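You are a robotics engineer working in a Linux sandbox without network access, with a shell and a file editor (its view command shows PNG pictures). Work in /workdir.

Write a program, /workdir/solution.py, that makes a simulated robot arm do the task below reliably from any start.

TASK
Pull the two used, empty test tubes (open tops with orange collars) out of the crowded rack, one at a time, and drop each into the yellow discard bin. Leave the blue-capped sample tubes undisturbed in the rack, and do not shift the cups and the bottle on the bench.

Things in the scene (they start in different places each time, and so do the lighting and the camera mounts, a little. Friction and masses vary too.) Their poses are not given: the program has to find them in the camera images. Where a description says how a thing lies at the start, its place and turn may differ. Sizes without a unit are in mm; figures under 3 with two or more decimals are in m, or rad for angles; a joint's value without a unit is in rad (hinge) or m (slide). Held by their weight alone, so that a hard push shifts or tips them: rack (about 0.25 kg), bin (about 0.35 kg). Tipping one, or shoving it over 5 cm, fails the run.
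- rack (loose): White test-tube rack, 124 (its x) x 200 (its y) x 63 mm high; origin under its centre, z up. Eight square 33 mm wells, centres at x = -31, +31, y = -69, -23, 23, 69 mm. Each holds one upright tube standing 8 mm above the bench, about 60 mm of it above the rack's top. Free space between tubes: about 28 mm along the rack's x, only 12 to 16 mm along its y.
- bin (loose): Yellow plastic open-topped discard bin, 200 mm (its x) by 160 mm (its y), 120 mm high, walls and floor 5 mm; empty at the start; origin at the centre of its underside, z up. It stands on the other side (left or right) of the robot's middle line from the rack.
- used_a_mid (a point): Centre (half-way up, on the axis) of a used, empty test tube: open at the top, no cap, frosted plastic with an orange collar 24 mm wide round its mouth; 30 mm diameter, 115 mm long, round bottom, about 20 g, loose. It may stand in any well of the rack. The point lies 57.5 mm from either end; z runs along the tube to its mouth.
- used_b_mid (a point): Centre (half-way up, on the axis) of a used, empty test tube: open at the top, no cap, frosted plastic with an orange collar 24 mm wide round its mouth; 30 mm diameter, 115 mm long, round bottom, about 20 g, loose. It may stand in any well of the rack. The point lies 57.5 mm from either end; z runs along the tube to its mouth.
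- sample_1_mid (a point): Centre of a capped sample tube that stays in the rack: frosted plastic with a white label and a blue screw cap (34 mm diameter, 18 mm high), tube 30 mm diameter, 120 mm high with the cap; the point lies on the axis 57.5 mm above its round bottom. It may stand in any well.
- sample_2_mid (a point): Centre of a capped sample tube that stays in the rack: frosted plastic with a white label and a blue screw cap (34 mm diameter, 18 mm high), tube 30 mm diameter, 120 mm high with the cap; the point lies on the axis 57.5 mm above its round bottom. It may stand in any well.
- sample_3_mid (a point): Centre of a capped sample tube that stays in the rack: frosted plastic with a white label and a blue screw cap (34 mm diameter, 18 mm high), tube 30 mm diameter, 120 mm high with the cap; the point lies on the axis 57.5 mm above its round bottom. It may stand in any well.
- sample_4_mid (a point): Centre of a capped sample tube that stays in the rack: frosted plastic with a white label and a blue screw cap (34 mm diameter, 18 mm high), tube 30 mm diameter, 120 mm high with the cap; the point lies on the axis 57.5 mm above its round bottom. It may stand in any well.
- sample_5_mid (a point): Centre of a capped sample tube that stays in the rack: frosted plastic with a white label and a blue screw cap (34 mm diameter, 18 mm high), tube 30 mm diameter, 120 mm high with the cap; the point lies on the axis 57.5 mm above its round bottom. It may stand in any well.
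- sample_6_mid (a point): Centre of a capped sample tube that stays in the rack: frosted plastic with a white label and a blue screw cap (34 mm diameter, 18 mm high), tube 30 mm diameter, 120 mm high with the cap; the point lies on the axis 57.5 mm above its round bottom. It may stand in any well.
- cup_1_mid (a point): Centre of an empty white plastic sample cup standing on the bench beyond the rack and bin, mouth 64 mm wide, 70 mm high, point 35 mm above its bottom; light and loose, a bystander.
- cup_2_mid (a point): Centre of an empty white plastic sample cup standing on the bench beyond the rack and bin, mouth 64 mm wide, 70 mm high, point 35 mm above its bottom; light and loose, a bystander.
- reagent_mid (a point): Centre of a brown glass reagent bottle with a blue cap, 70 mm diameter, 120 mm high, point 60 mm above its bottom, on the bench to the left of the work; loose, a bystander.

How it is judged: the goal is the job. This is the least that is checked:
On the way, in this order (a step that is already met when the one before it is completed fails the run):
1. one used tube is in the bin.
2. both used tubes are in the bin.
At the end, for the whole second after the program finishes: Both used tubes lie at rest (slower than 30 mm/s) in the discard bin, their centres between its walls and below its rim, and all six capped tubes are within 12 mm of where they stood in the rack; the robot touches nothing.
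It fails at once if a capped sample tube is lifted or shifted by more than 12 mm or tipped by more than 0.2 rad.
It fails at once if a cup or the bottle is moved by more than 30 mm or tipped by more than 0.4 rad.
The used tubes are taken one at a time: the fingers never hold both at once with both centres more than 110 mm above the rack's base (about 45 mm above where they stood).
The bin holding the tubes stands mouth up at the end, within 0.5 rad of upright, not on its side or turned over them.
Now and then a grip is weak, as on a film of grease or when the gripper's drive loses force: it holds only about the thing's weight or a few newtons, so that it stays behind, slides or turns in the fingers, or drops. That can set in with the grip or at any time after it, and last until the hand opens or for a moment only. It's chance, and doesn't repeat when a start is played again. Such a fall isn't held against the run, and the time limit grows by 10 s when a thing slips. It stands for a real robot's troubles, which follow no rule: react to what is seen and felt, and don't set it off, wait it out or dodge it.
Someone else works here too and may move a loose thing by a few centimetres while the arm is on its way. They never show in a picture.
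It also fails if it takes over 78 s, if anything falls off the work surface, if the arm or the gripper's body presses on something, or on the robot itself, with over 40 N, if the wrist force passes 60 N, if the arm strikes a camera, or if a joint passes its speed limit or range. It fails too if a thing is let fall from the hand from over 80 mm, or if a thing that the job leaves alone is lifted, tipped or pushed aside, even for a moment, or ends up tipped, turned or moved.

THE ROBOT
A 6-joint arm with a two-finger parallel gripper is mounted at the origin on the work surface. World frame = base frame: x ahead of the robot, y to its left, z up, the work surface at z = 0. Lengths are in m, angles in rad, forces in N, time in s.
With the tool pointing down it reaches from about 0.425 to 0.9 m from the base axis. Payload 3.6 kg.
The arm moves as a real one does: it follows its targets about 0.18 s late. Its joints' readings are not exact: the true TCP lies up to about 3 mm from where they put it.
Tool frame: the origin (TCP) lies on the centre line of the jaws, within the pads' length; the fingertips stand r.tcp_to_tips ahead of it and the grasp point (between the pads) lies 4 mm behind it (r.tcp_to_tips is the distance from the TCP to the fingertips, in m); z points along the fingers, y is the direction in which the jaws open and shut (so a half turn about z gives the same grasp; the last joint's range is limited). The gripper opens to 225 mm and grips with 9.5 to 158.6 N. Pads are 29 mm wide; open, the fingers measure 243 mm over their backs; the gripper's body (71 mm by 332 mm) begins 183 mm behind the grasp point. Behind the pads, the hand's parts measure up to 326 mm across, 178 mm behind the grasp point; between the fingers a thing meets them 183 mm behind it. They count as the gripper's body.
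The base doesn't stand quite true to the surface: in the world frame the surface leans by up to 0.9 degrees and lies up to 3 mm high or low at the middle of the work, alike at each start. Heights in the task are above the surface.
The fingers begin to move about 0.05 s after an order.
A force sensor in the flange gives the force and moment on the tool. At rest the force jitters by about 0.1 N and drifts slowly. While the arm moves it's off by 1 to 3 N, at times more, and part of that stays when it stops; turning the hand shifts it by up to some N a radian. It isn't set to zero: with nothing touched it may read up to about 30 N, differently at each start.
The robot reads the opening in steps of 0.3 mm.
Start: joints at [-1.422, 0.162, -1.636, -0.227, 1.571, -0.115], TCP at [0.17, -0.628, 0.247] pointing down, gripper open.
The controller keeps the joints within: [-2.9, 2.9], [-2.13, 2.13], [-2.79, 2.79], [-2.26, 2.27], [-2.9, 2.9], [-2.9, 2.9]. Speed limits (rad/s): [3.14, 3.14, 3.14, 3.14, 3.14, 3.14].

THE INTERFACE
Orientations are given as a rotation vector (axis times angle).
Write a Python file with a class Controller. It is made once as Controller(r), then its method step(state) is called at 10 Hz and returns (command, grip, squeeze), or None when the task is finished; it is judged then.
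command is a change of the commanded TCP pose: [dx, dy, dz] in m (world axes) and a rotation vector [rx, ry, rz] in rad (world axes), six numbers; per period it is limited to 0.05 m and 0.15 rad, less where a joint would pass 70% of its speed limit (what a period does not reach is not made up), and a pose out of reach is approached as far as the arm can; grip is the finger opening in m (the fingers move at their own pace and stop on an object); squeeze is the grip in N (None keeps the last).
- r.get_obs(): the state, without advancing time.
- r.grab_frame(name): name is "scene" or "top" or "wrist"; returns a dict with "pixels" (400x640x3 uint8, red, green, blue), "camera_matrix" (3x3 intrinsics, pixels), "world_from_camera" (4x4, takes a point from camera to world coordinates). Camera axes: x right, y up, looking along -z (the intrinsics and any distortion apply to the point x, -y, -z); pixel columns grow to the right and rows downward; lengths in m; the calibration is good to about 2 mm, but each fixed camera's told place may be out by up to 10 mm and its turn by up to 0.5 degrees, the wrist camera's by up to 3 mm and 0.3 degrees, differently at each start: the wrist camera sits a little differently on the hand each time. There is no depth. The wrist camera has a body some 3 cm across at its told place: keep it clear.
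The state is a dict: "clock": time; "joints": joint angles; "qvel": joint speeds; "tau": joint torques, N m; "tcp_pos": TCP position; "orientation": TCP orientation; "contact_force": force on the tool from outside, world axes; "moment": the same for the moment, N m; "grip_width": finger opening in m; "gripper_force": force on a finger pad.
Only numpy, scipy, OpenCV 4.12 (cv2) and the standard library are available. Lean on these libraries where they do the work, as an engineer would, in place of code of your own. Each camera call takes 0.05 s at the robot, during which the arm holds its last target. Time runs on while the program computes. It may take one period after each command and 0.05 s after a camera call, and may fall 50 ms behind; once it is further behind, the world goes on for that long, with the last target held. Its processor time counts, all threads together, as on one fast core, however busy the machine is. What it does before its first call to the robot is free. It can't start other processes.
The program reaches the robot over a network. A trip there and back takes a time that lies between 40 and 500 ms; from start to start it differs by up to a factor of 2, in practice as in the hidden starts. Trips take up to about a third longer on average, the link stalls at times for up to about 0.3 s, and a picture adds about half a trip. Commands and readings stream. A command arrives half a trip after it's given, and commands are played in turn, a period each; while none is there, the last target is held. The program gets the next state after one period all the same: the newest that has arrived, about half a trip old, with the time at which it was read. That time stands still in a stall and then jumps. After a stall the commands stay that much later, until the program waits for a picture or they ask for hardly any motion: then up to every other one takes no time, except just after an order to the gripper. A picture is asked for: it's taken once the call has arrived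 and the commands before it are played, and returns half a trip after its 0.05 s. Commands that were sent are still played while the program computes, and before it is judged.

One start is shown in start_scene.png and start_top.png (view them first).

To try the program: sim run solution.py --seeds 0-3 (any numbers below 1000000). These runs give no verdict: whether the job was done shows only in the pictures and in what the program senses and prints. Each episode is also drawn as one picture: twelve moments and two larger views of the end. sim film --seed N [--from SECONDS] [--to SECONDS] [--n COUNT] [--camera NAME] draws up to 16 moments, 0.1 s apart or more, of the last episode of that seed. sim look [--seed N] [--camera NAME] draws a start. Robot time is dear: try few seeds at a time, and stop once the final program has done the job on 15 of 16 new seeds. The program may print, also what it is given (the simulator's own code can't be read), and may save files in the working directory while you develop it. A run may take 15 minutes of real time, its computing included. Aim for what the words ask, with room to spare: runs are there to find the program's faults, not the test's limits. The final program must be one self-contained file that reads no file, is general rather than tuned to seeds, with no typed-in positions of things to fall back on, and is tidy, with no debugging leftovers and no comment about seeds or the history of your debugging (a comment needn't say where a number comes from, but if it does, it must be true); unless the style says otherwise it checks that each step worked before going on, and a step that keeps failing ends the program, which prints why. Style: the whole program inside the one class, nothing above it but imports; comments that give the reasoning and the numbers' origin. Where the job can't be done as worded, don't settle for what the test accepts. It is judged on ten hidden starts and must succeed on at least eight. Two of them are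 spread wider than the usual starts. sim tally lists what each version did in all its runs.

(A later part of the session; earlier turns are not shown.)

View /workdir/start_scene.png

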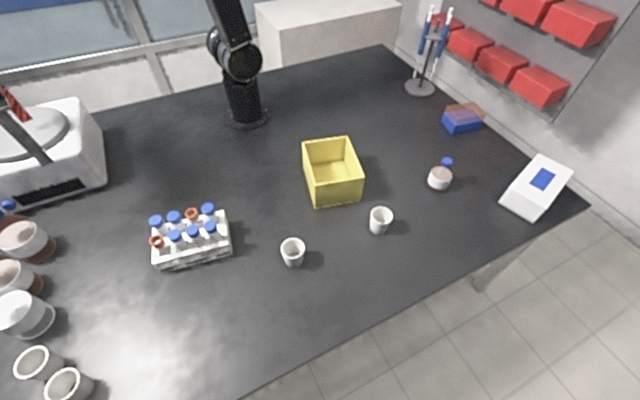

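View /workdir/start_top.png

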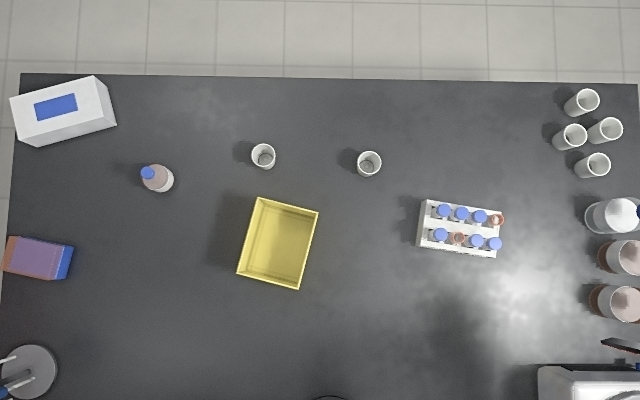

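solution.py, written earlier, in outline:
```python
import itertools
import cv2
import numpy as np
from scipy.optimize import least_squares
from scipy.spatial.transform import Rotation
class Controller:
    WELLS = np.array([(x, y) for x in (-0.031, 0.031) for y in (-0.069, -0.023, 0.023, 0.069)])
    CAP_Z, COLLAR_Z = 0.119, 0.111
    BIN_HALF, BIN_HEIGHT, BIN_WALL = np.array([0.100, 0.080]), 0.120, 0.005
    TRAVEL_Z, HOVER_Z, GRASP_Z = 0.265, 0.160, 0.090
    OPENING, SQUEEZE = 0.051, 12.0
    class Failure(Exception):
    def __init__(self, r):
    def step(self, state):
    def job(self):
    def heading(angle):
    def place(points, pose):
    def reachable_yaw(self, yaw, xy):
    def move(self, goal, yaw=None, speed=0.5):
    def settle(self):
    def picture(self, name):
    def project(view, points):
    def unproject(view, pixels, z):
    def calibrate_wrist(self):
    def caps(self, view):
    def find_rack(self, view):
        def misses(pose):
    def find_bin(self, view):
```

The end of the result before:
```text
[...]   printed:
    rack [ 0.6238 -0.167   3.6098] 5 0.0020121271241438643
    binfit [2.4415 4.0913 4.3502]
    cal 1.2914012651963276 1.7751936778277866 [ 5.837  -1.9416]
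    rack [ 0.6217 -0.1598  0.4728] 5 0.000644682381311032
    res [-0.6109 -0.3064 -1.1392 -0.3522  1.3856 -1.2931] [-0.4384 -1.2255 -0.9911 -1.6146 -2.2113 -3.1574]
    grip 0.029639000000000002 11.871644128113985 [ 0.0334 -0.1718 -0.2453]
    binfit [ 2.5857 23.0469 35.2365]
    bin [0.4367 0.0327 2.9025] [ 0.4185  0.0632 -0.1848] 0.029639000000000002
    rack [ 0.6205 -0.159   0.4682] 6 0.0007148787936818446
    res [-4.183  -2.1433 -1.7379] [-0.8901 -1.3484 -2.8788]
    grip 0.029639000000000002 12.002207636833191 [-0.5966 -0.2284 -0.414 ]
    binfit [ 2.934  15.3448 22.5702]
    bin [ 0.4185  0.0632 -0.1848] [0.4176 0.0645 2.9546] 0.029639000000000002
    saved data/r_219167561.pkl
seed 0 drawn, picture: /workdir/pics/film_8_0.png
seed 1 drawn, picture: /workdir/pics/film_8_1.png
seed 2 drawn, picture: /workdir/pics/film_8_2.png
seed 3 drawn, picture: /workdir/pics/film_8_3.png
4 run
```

```bash
cd /workdir; cat > show.py <<'E'
import sys,pickle,cv2,numpy as np
ims=[]
sel=eval(sys.argv[1])
for f in sys.argv[2:]:
    log,fr=pickle.load(open(f,'rb'))
    for i in (sel if sel else range(len(fr))):
        if i>=len(fr): continue
        x=fr[i];im=x['rgb'][:,:,::-1].copy()
        if x['name']=='wrist': im=cv2.resize(im[60:330,140:500],(480,360),interpolation=cv2.INTER_CUBIC)
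        else: im=cv2.resize(im,(480,360))
        cv2.putText(im,'%d t=%.1f'%(i,x['state']['clock']),(5,15),0,.5,(0,255,0));ims.append(im)
while len(ims)%4: ims.append(ims[0]*0)
cv2.imwrite('m.png',np.vstack([np.hstack(ims[i:i+4]) for i in range(0,len(ims),4)]))
E
python3 show.py '[3,5,6,7,9,14,15,17]' data/r_219170008.pkl data/r_219167561.pkl
```

View /workdir/m.png

View /workdir/pics/film_8_1.png

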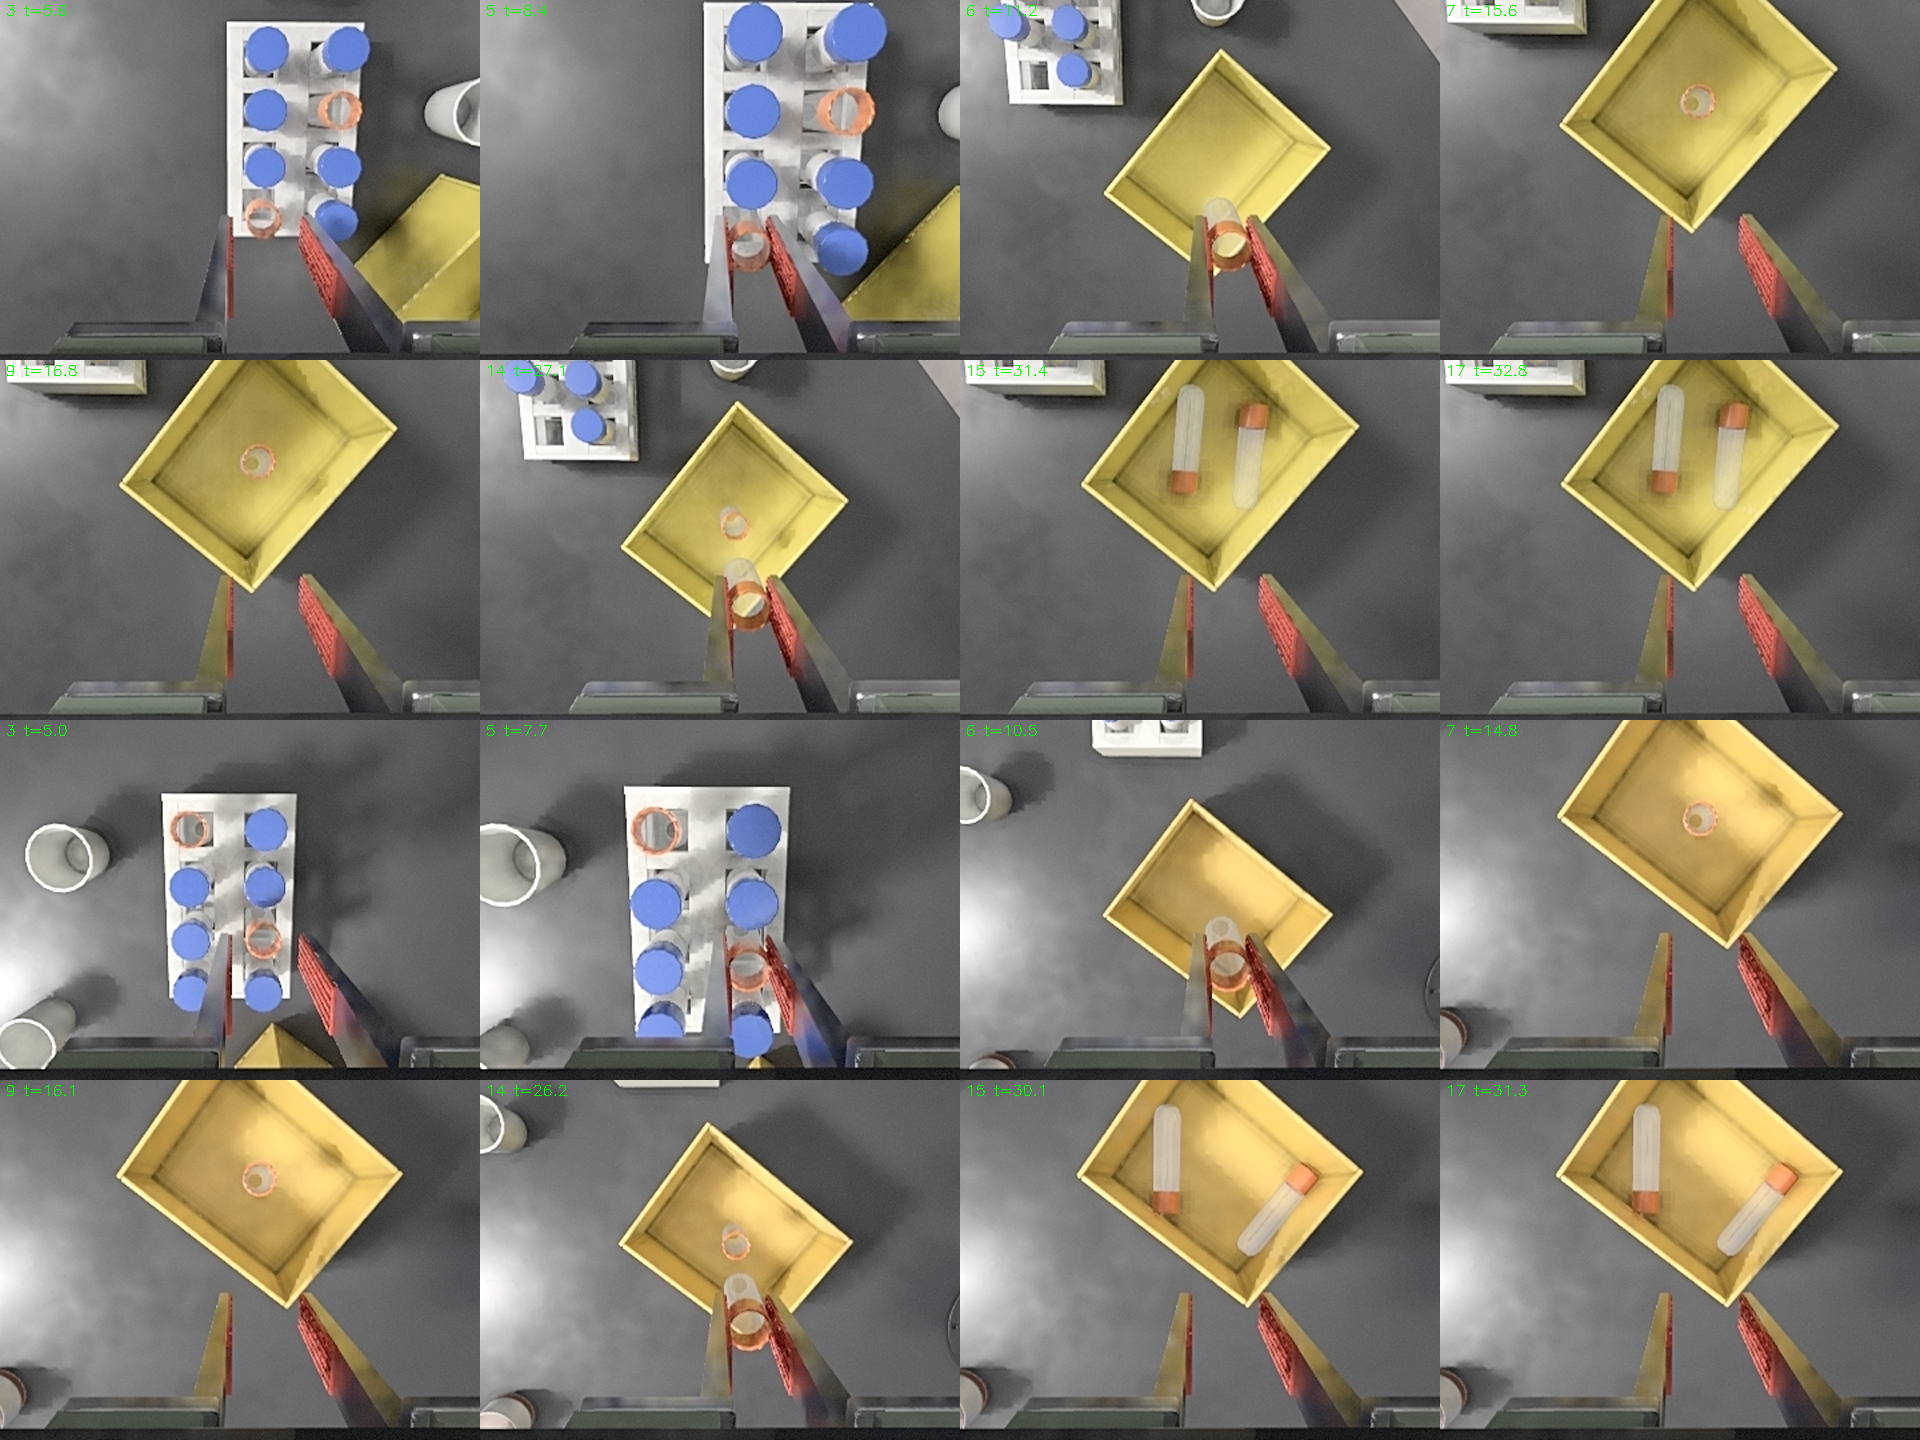

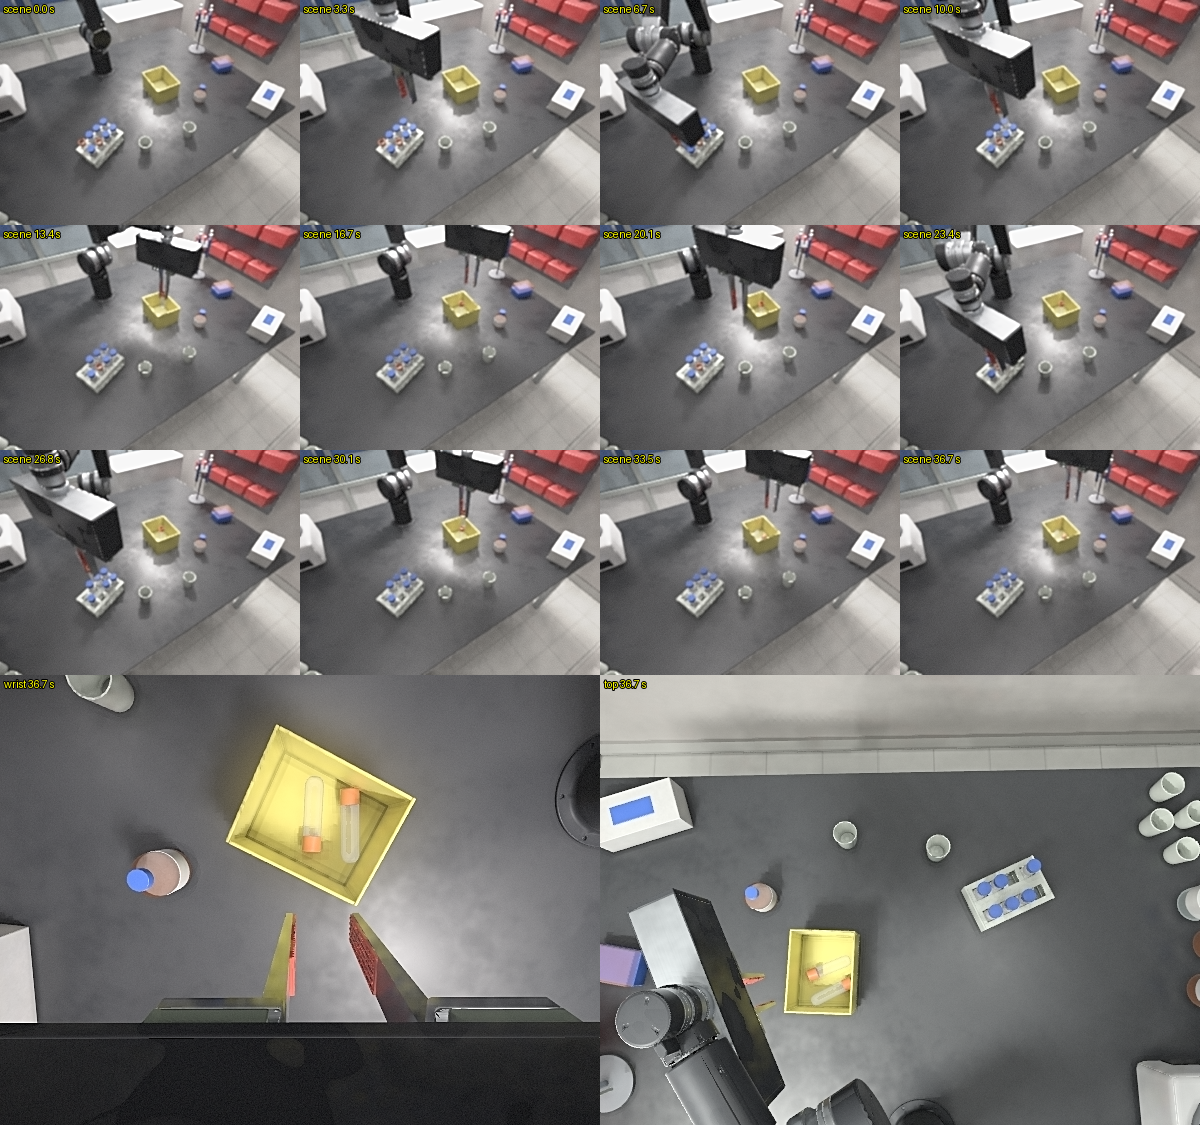

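```bash
cd /workdir; cat > an3.py <<'E'
import pickle,cv2,numpy as np,sys
from solution import Controller as C
np.set_printoptions(precision=2,suppress=True,linewidth=200)
c=C.__new__(C)
def V(x): x['hsv']=cv2.cvtColor(x['rgb'],cv2.COLOR_RGB2HSV);return x
log,fr=pickle.load(open('data/r_219170655.pkl','rb'))
print([(round(s['clock'],1),s['tcp_pos'].round(3).tolist()) for s,p,g in log if 11<s['clock']<16][::3],[round(x['state']['clock'],1) for x in fr])
o=[];o2=[]
for f in '219170008 219168472 219170655 219167561'.split():
    log,fr=pickle.load(open('data/r_%s.pkl'%f,'rb'))
    row=[]
    for i in (4,5,12,13):
        x=V(fr[i]);im=cv2.resize(x['rgb'][200:280,295:385],None,fx=5,fy=5,interpolation=cv2.INTER_CUBIC)
        t=np.linspace(0,6.3,40);P=np.c_[x['state']['tcp_pos'][:2]+.015*c.heading(t).T,np.full(40,.123)]
        for u in (c.project(x,P)-[295,200]+.5)*5: cv2.circle(im,tuple(u.astype(int)),1,(0,255,0),-1)
        row.append(im)
    o.append(np.hstack(row))
    for i in (2,10):
        w=c.place(c.WELLS,fr[i+1]['rack']);side=c.heading(fr[i+1]['yaw']+np.pi/2)
        for j in range(i,i+4):
            caps=c.caps(V(fr[j]));d=caps[:,None]-w;k=np.linalg.norm(d,axis=2).argmin(1);e=np.full(8,np.nan);e[k]=d[np.arange(len(k)),k]@side*1e3
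            print(f,j,e,(fr[j]['state']['tcp_pos'][:2]-w[0])@side*1e3)
    row=[]
    for i in (0,6,7):
        x=V(fr[i]);b=c.find_bin(x);im=x['rgb'].copy();m=cv2.inRange(x['hsv'],(16,80,70),(38,255,255));im[cv2.Canny(m,50,50)>0]=(255,0,0)
        for z in(0,.12):
            P=np.c_[c.place(c.BIN_HALF*[(1,1),(1,-1),(-1,-1),(-1,1)],b),np.full(4,z)];cv2.polylines(im,[c.project(x,P).round().astype(np.int32)],True,(0,255,0))
        row.append(im)
    o2.append(np.hstack(row))
cv2.imwrite('z.png',np.vstack(o)[:,:,::-1]);cv2.imwrite('m.png',np.vstack(o2)[:,:,::-1])
E
python3 an3.py | grep -v binfit
```

View /workdir/z.png

View /workdir/m.png

```text
[(11.1, [0.561, 0.204, 0.244]), (11.4, [0.566, 0.195, 0.263]), (11.7, [0.6, 0.129, 0.269]), (12.0, [0.638, 0.01, 0.269]), (12.3, [0.65, -0.104, 0.269]), (12.6, [0.65, -0.153, 0.268]), (13.1, [0.65, -0.157, 0.266]), (13.4, [0.651, -0.157, 0.264]), (13.7, [0.65, -0.157, 0.235]), (14.0, [0.649, -0.151, 0.185]), (14.3, [0.648, -0.145, 0.133]), (14.6, [0.648, -0.141, 0.105]), (14.9, [0.648, -0.139, 0.101]), (15.2, [0.648, -0.139, 0.101]), (15.5, [0.648, -0.139, 0.101]), (15.8, [0.644, -0.137, 0.104])] [0.0, 0.0, 4.5, 6.8, 8.5, 9.6, 12.8, 17.1, 17.8, 18.4, 21.3, 22.8, 24.6, 25.6, 28.7, 32.9, 33.5, 34.2]
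219170008 2 [  nan -0.04  0.15  0.08  0.02 -0.2    nan -0.01] -37.36024668565275
219170008 3 [  nan -0.98 -0.62 -0.54 -1.78 -1.5    nan -1.42] -0.3231376386953935
219170008 4 [  nan -1.24 -1.06 -1.01 -2.57 -1.35   nan -1.28] -0.8153210848465238
219170008 5 [  nan -1.13 -1.08 -1.07 -1.57 -1.37   nan -1.25] -1.3437385516645648
219170008 10 [  nan  0.01  0.06  0.01 -0.09 -0.13   nan  0.13] -33.645116759793105
219170008 11 [  nan -0.42 -2.   -1.94 -1.85 -1.88   nan -2.21] -61.81907588344045
219170008 12 [  nan   nan -1.99 -2.08   nan -2.23   nan -2.31] -63.53062199368471
219170008 13 [  nan   nan -2.05 -2.11   nan -4.01   nan -2.32] -64.20897964587182
219168472 2 [  nan -0.36 -0.46 -0.01  0.4    nan  0.15  0.27] 32.01159530448129
219168472 3 [  nan -2.14 -2.17   nan -1.7    nan   nan   nan] -0.21606560545176215
219168472 4 [  nan   nan   nan   nan -1.51   nan   nan   nan] -2.1458060591962536
219168472 5 [  nan   nan   nan   nan -1.42   nan   nan   nan] -2.2158206078139733
219168472 10 [  nan -0.27 -0.18 -0.05  0.33   nan  0.05  0.12] 29.925022193442295
219168472 11 [  nan -3.07   nan   nan -1.46   nan -1.16 -0.46] 61.943047072211925
219168472 12 [  nan   nan   nan   nan -1.68   nan -0.88   nan] 60.57907418580432
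219168472 13 [  nan -3.42   nan   nan -1.66   nan -1.9    nan] 60.721479913074155
219170655 2 [  nan -0.08  0.03   nan  0.03 -0.07 -0.07  0.14] 22.004689610566903
219170655 3 [  nan -1.43 -1.61   nan -1.32 -0.31   nan   nan] 0.4782565996215752
219170655 4 [  nan -1.37   nan   nan -1.18   nan   nan   nan] -1.2526851316145056
219170655 5 [  nan -2.87   nan   nan -1.1    nan   nan   nan] -1.5297621911837764
219170655 10 [  nan -0.14 -0.24   nan  0.16 -0.07  0.17  0.12] 29.521624621470032
219170655 11 [  nan  0.05 -0.05   nan  0.43  0.28  0.35  0.42] 0.10986278159774358
219170655 12 [ nan 0.06 0.    nan 0.86 0.82 0.87 0.58] 0.14373761231793306
219170655 13 [ nan 0.03 0.03  nan 0.87 0.87 0.81 0.63] 0.2242180591668529
219167561 2 [-0.07 -0.35   nan   nan   nan -0.26  0.32  0.35] 29.863649429433394
219167561 3 [-0.61 -1.14   nan -1.29   nan -0.31 -0.35  1.39] 0.233039156850798
219167561 4 [-1.29 -1.15   nan -1.63   nan -0.17 -0.33   nan] -0.5282110878360129
219167561 5 [-1.18 -1.2    nan -2.82   nan -0.09 -0.32   nan] -0.5634596304773091
219167561 10 [-0.12 -0.42   nan  0.03   nan  0.01  0.22  0.28] 30.66976394755775
219167561 11 [-4.18   nan   nan   nan   nan -2.14 -1.74   nan] 61.66006759584978
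219167561 12 [-5.06   nan   nan   nan   nan -1.79   nan   nan] 59.81378681038754
219167561 13 [-4.33   nan   nan   nan   nan   nan   nan   nan] 59.85652722148005
```

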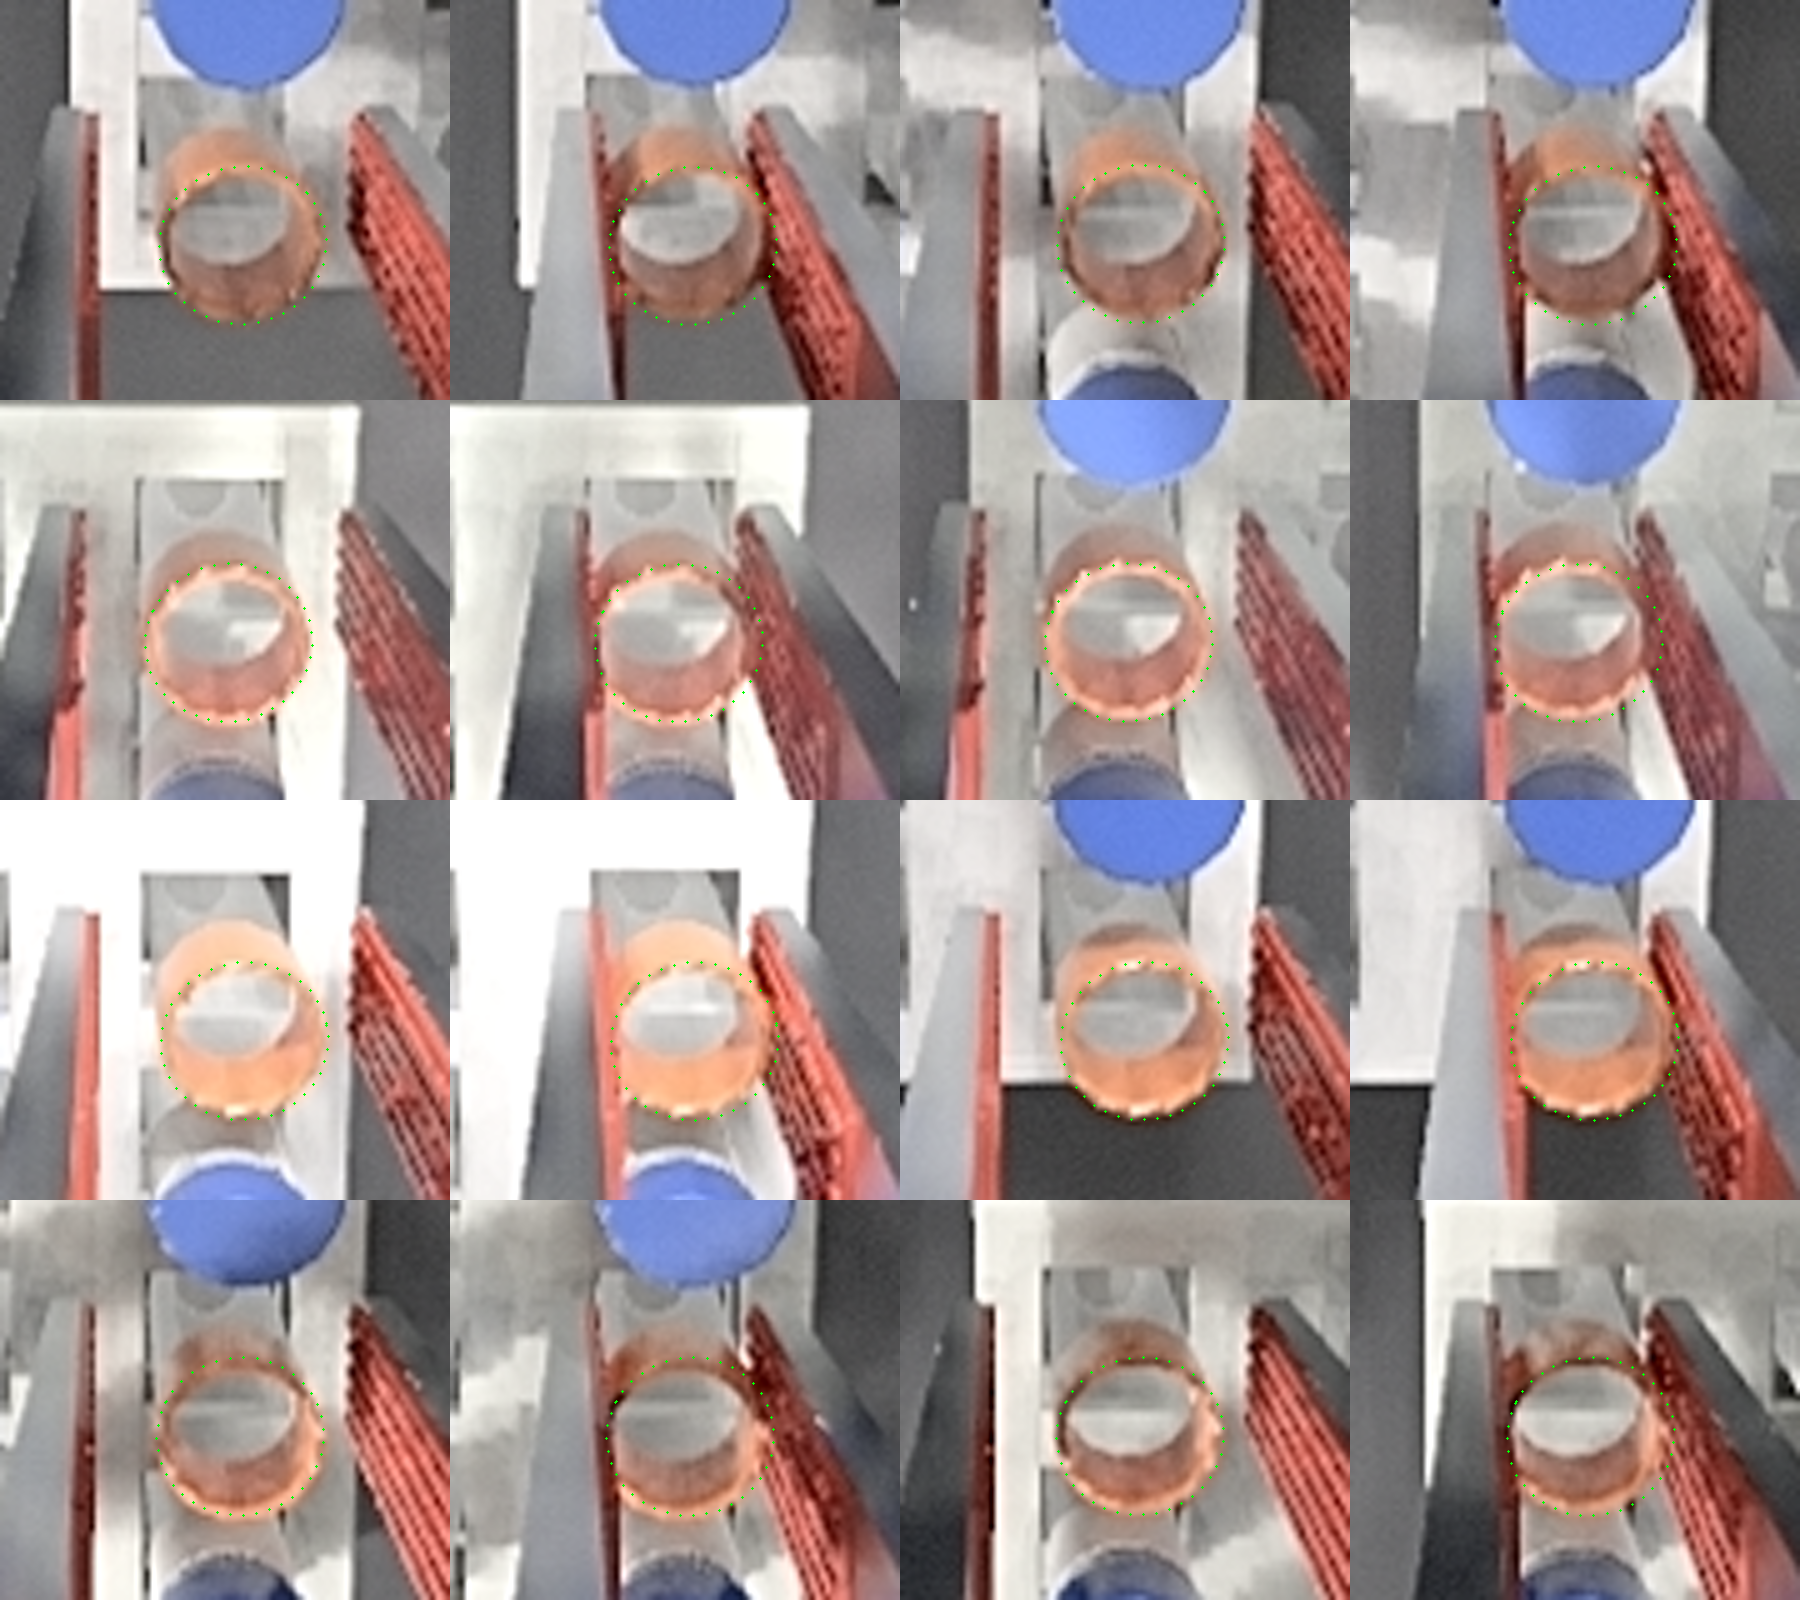

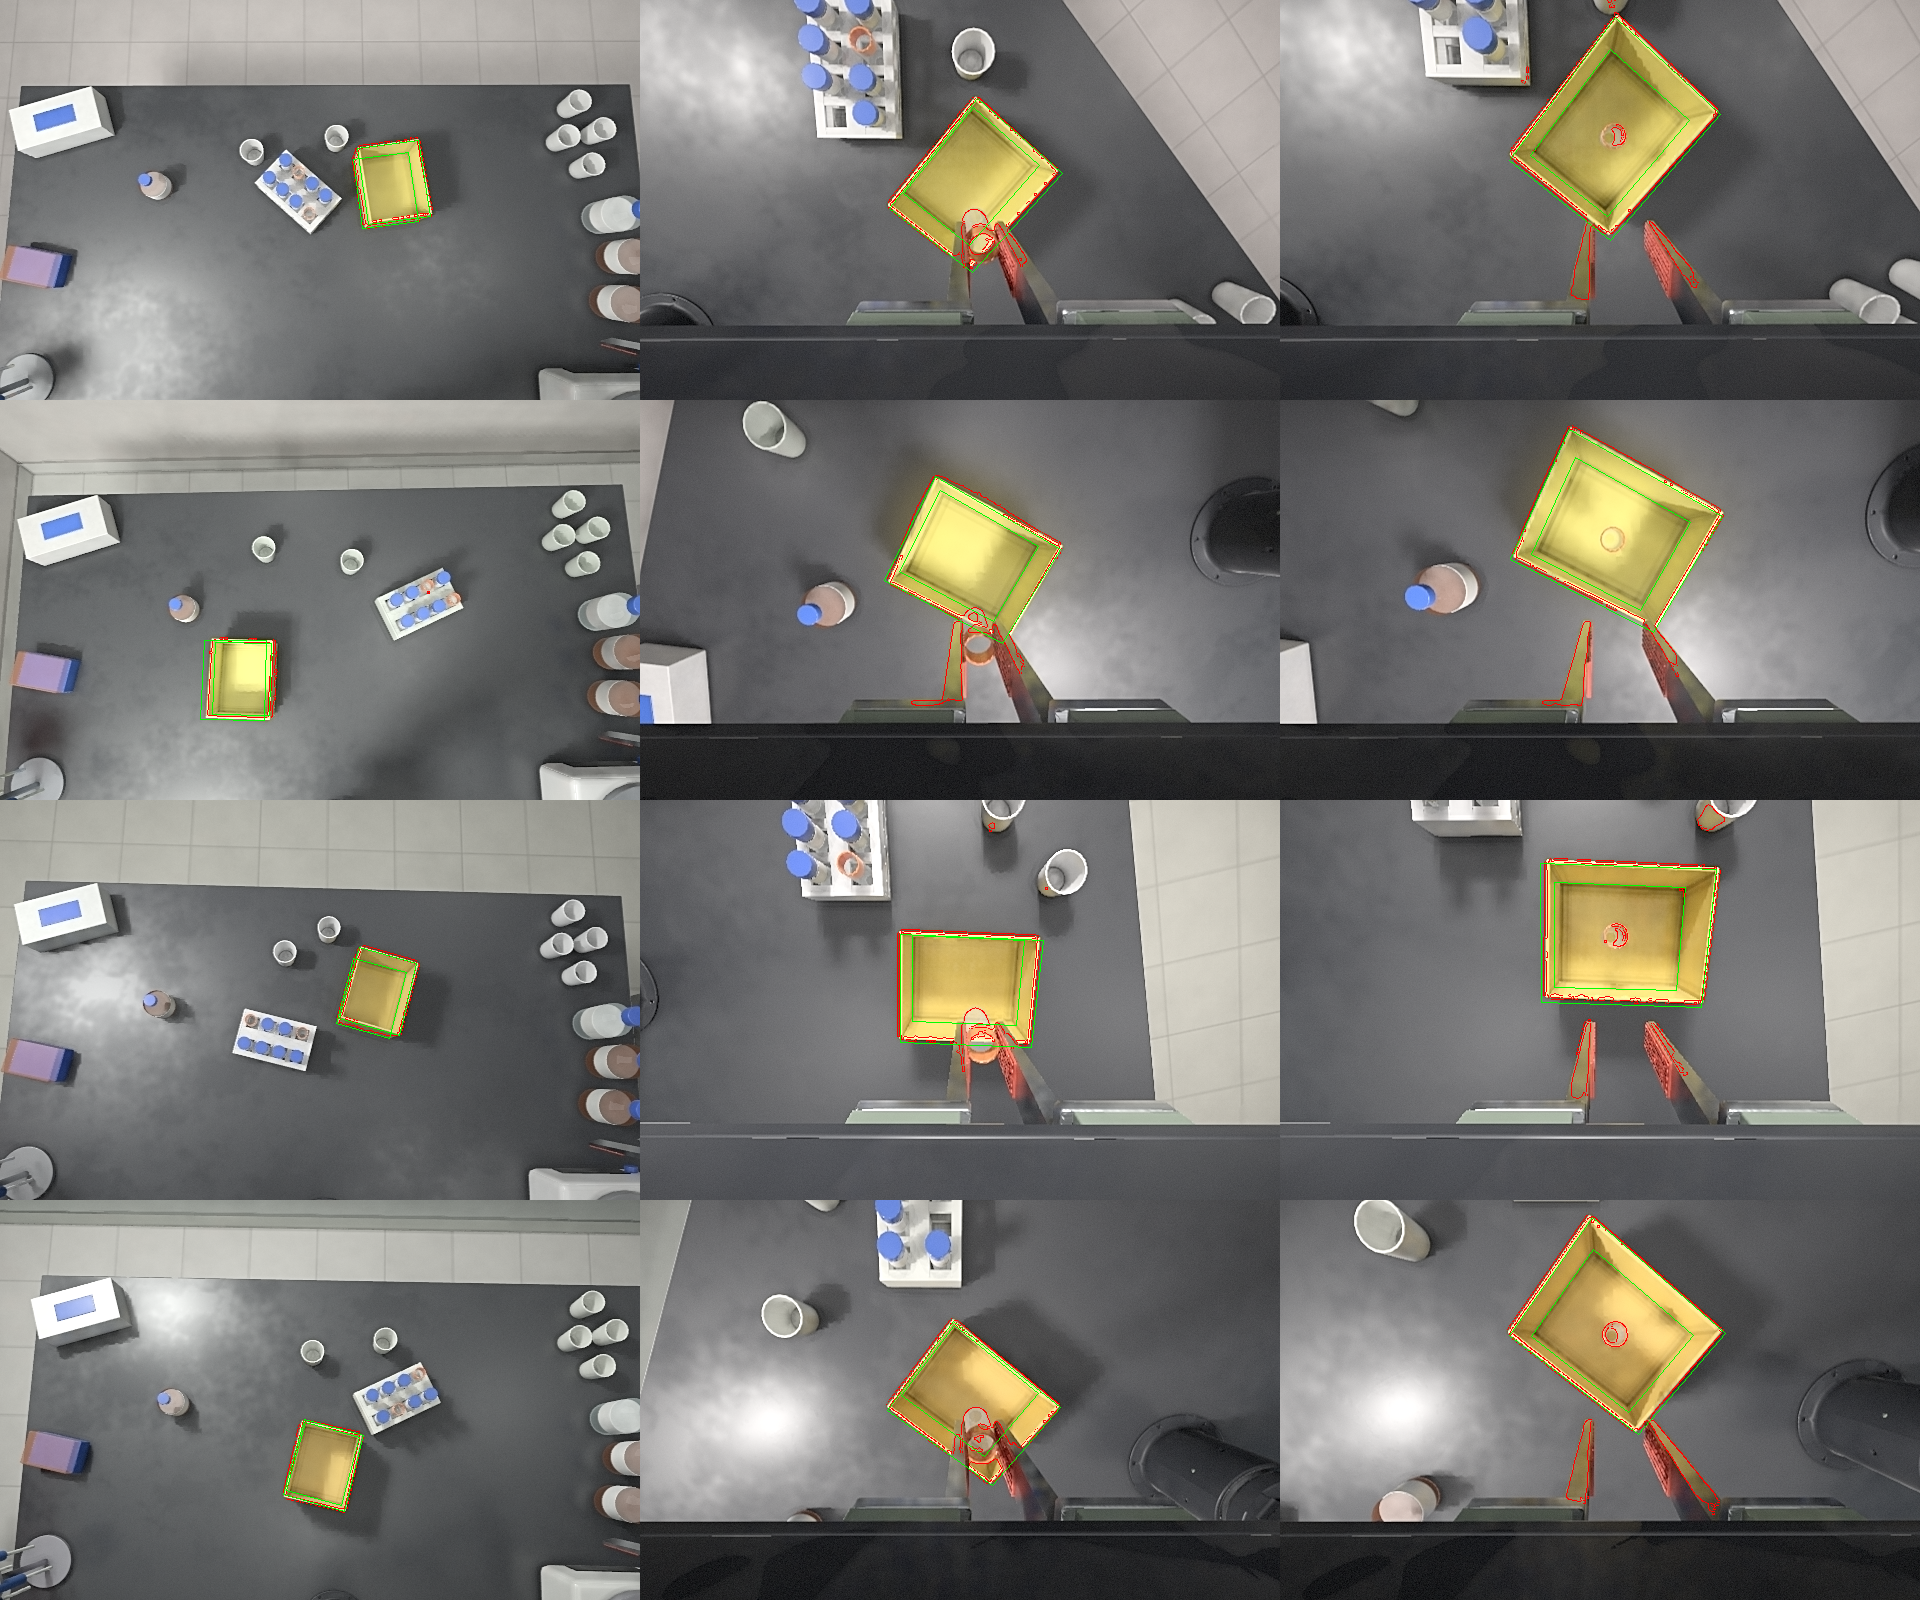

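```bash
cd /workdir; cat > an4.py <<'E'
import pickle,cv2,numpy as np,sys
o=[]
for f in '219170008 219168472 219170655 219167561'.split():
    log,fr=pickle.load(open('data/r_%s.pkl'%f,'rb'))
    row=[]
    for i in (2,7,15):
        im=fr[i]['rgb'][50:220,255:415];R,G,B=cv2.split(im.astype(np.float32))
        red=np.maximum(R-G,0)/(R+20)
        th=red-cv2.medianBlur((red*255).astype(np.uint8),51)/255
        g=lambda a:cv2.cvtColor(np.clip(a,0,255).astype(np.uint8),cv2.COLOR_GRAY2RGB)
        pale=cv2.morphologyEx(cv2.GaussianBlur(B/(G+5),(0,0),1),cv2.MORPH_TOPHAT,np.ones((31,31),np.uint8))
        t=g(th*1000);t[th>.06,2]=0
        row+=[im,t]+([g(pale*800)] if i==15 else [])
    o.append(np.hstack(row))
    F=np.array([s['contact_force'] for s,p,g in log]);T=[s['clock'] for s,p,g in log];Z=np.array([s['tcp_pos'][2] for s,p,g in log])
    k=[i for i in range(len(T)) if fr[3]['state']['clock']<T[i]<fr[4]['state']['clock']]
    print(np.abs(F[k]-F[k[0]]).max(0))
    k=[i for i in range(len(T)) if fr[6]['state']['clock']<T[i]<fr[7]['state']['clock']]
    print(np.abs(F[k]-F[k[0]]).max(0))
cv2.imwrite('z.png',cv2.resize(np.vstack(o),None,fx=1.75,fy=1.75,interpolation=cv2.INTER_CUBIC)[:,:,::-1])
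E
python3 an4.py
```

View /workdir/z.png

```text
[1.05406676 0.78586438 1.16843868]
[2.17161254 2.23941594 4.11973379]
[1.9424605  1.25269931 1.85500045]
[1.90382412 2.59820118 5.16556832]
[1.5354725  1.5643218  1.67425615]
[2.45658376 3.38733934 4.02432165]
[1.46779772 1.14097845 1.64814113]
[1.98976023 2.37556823 4.52790891]
```

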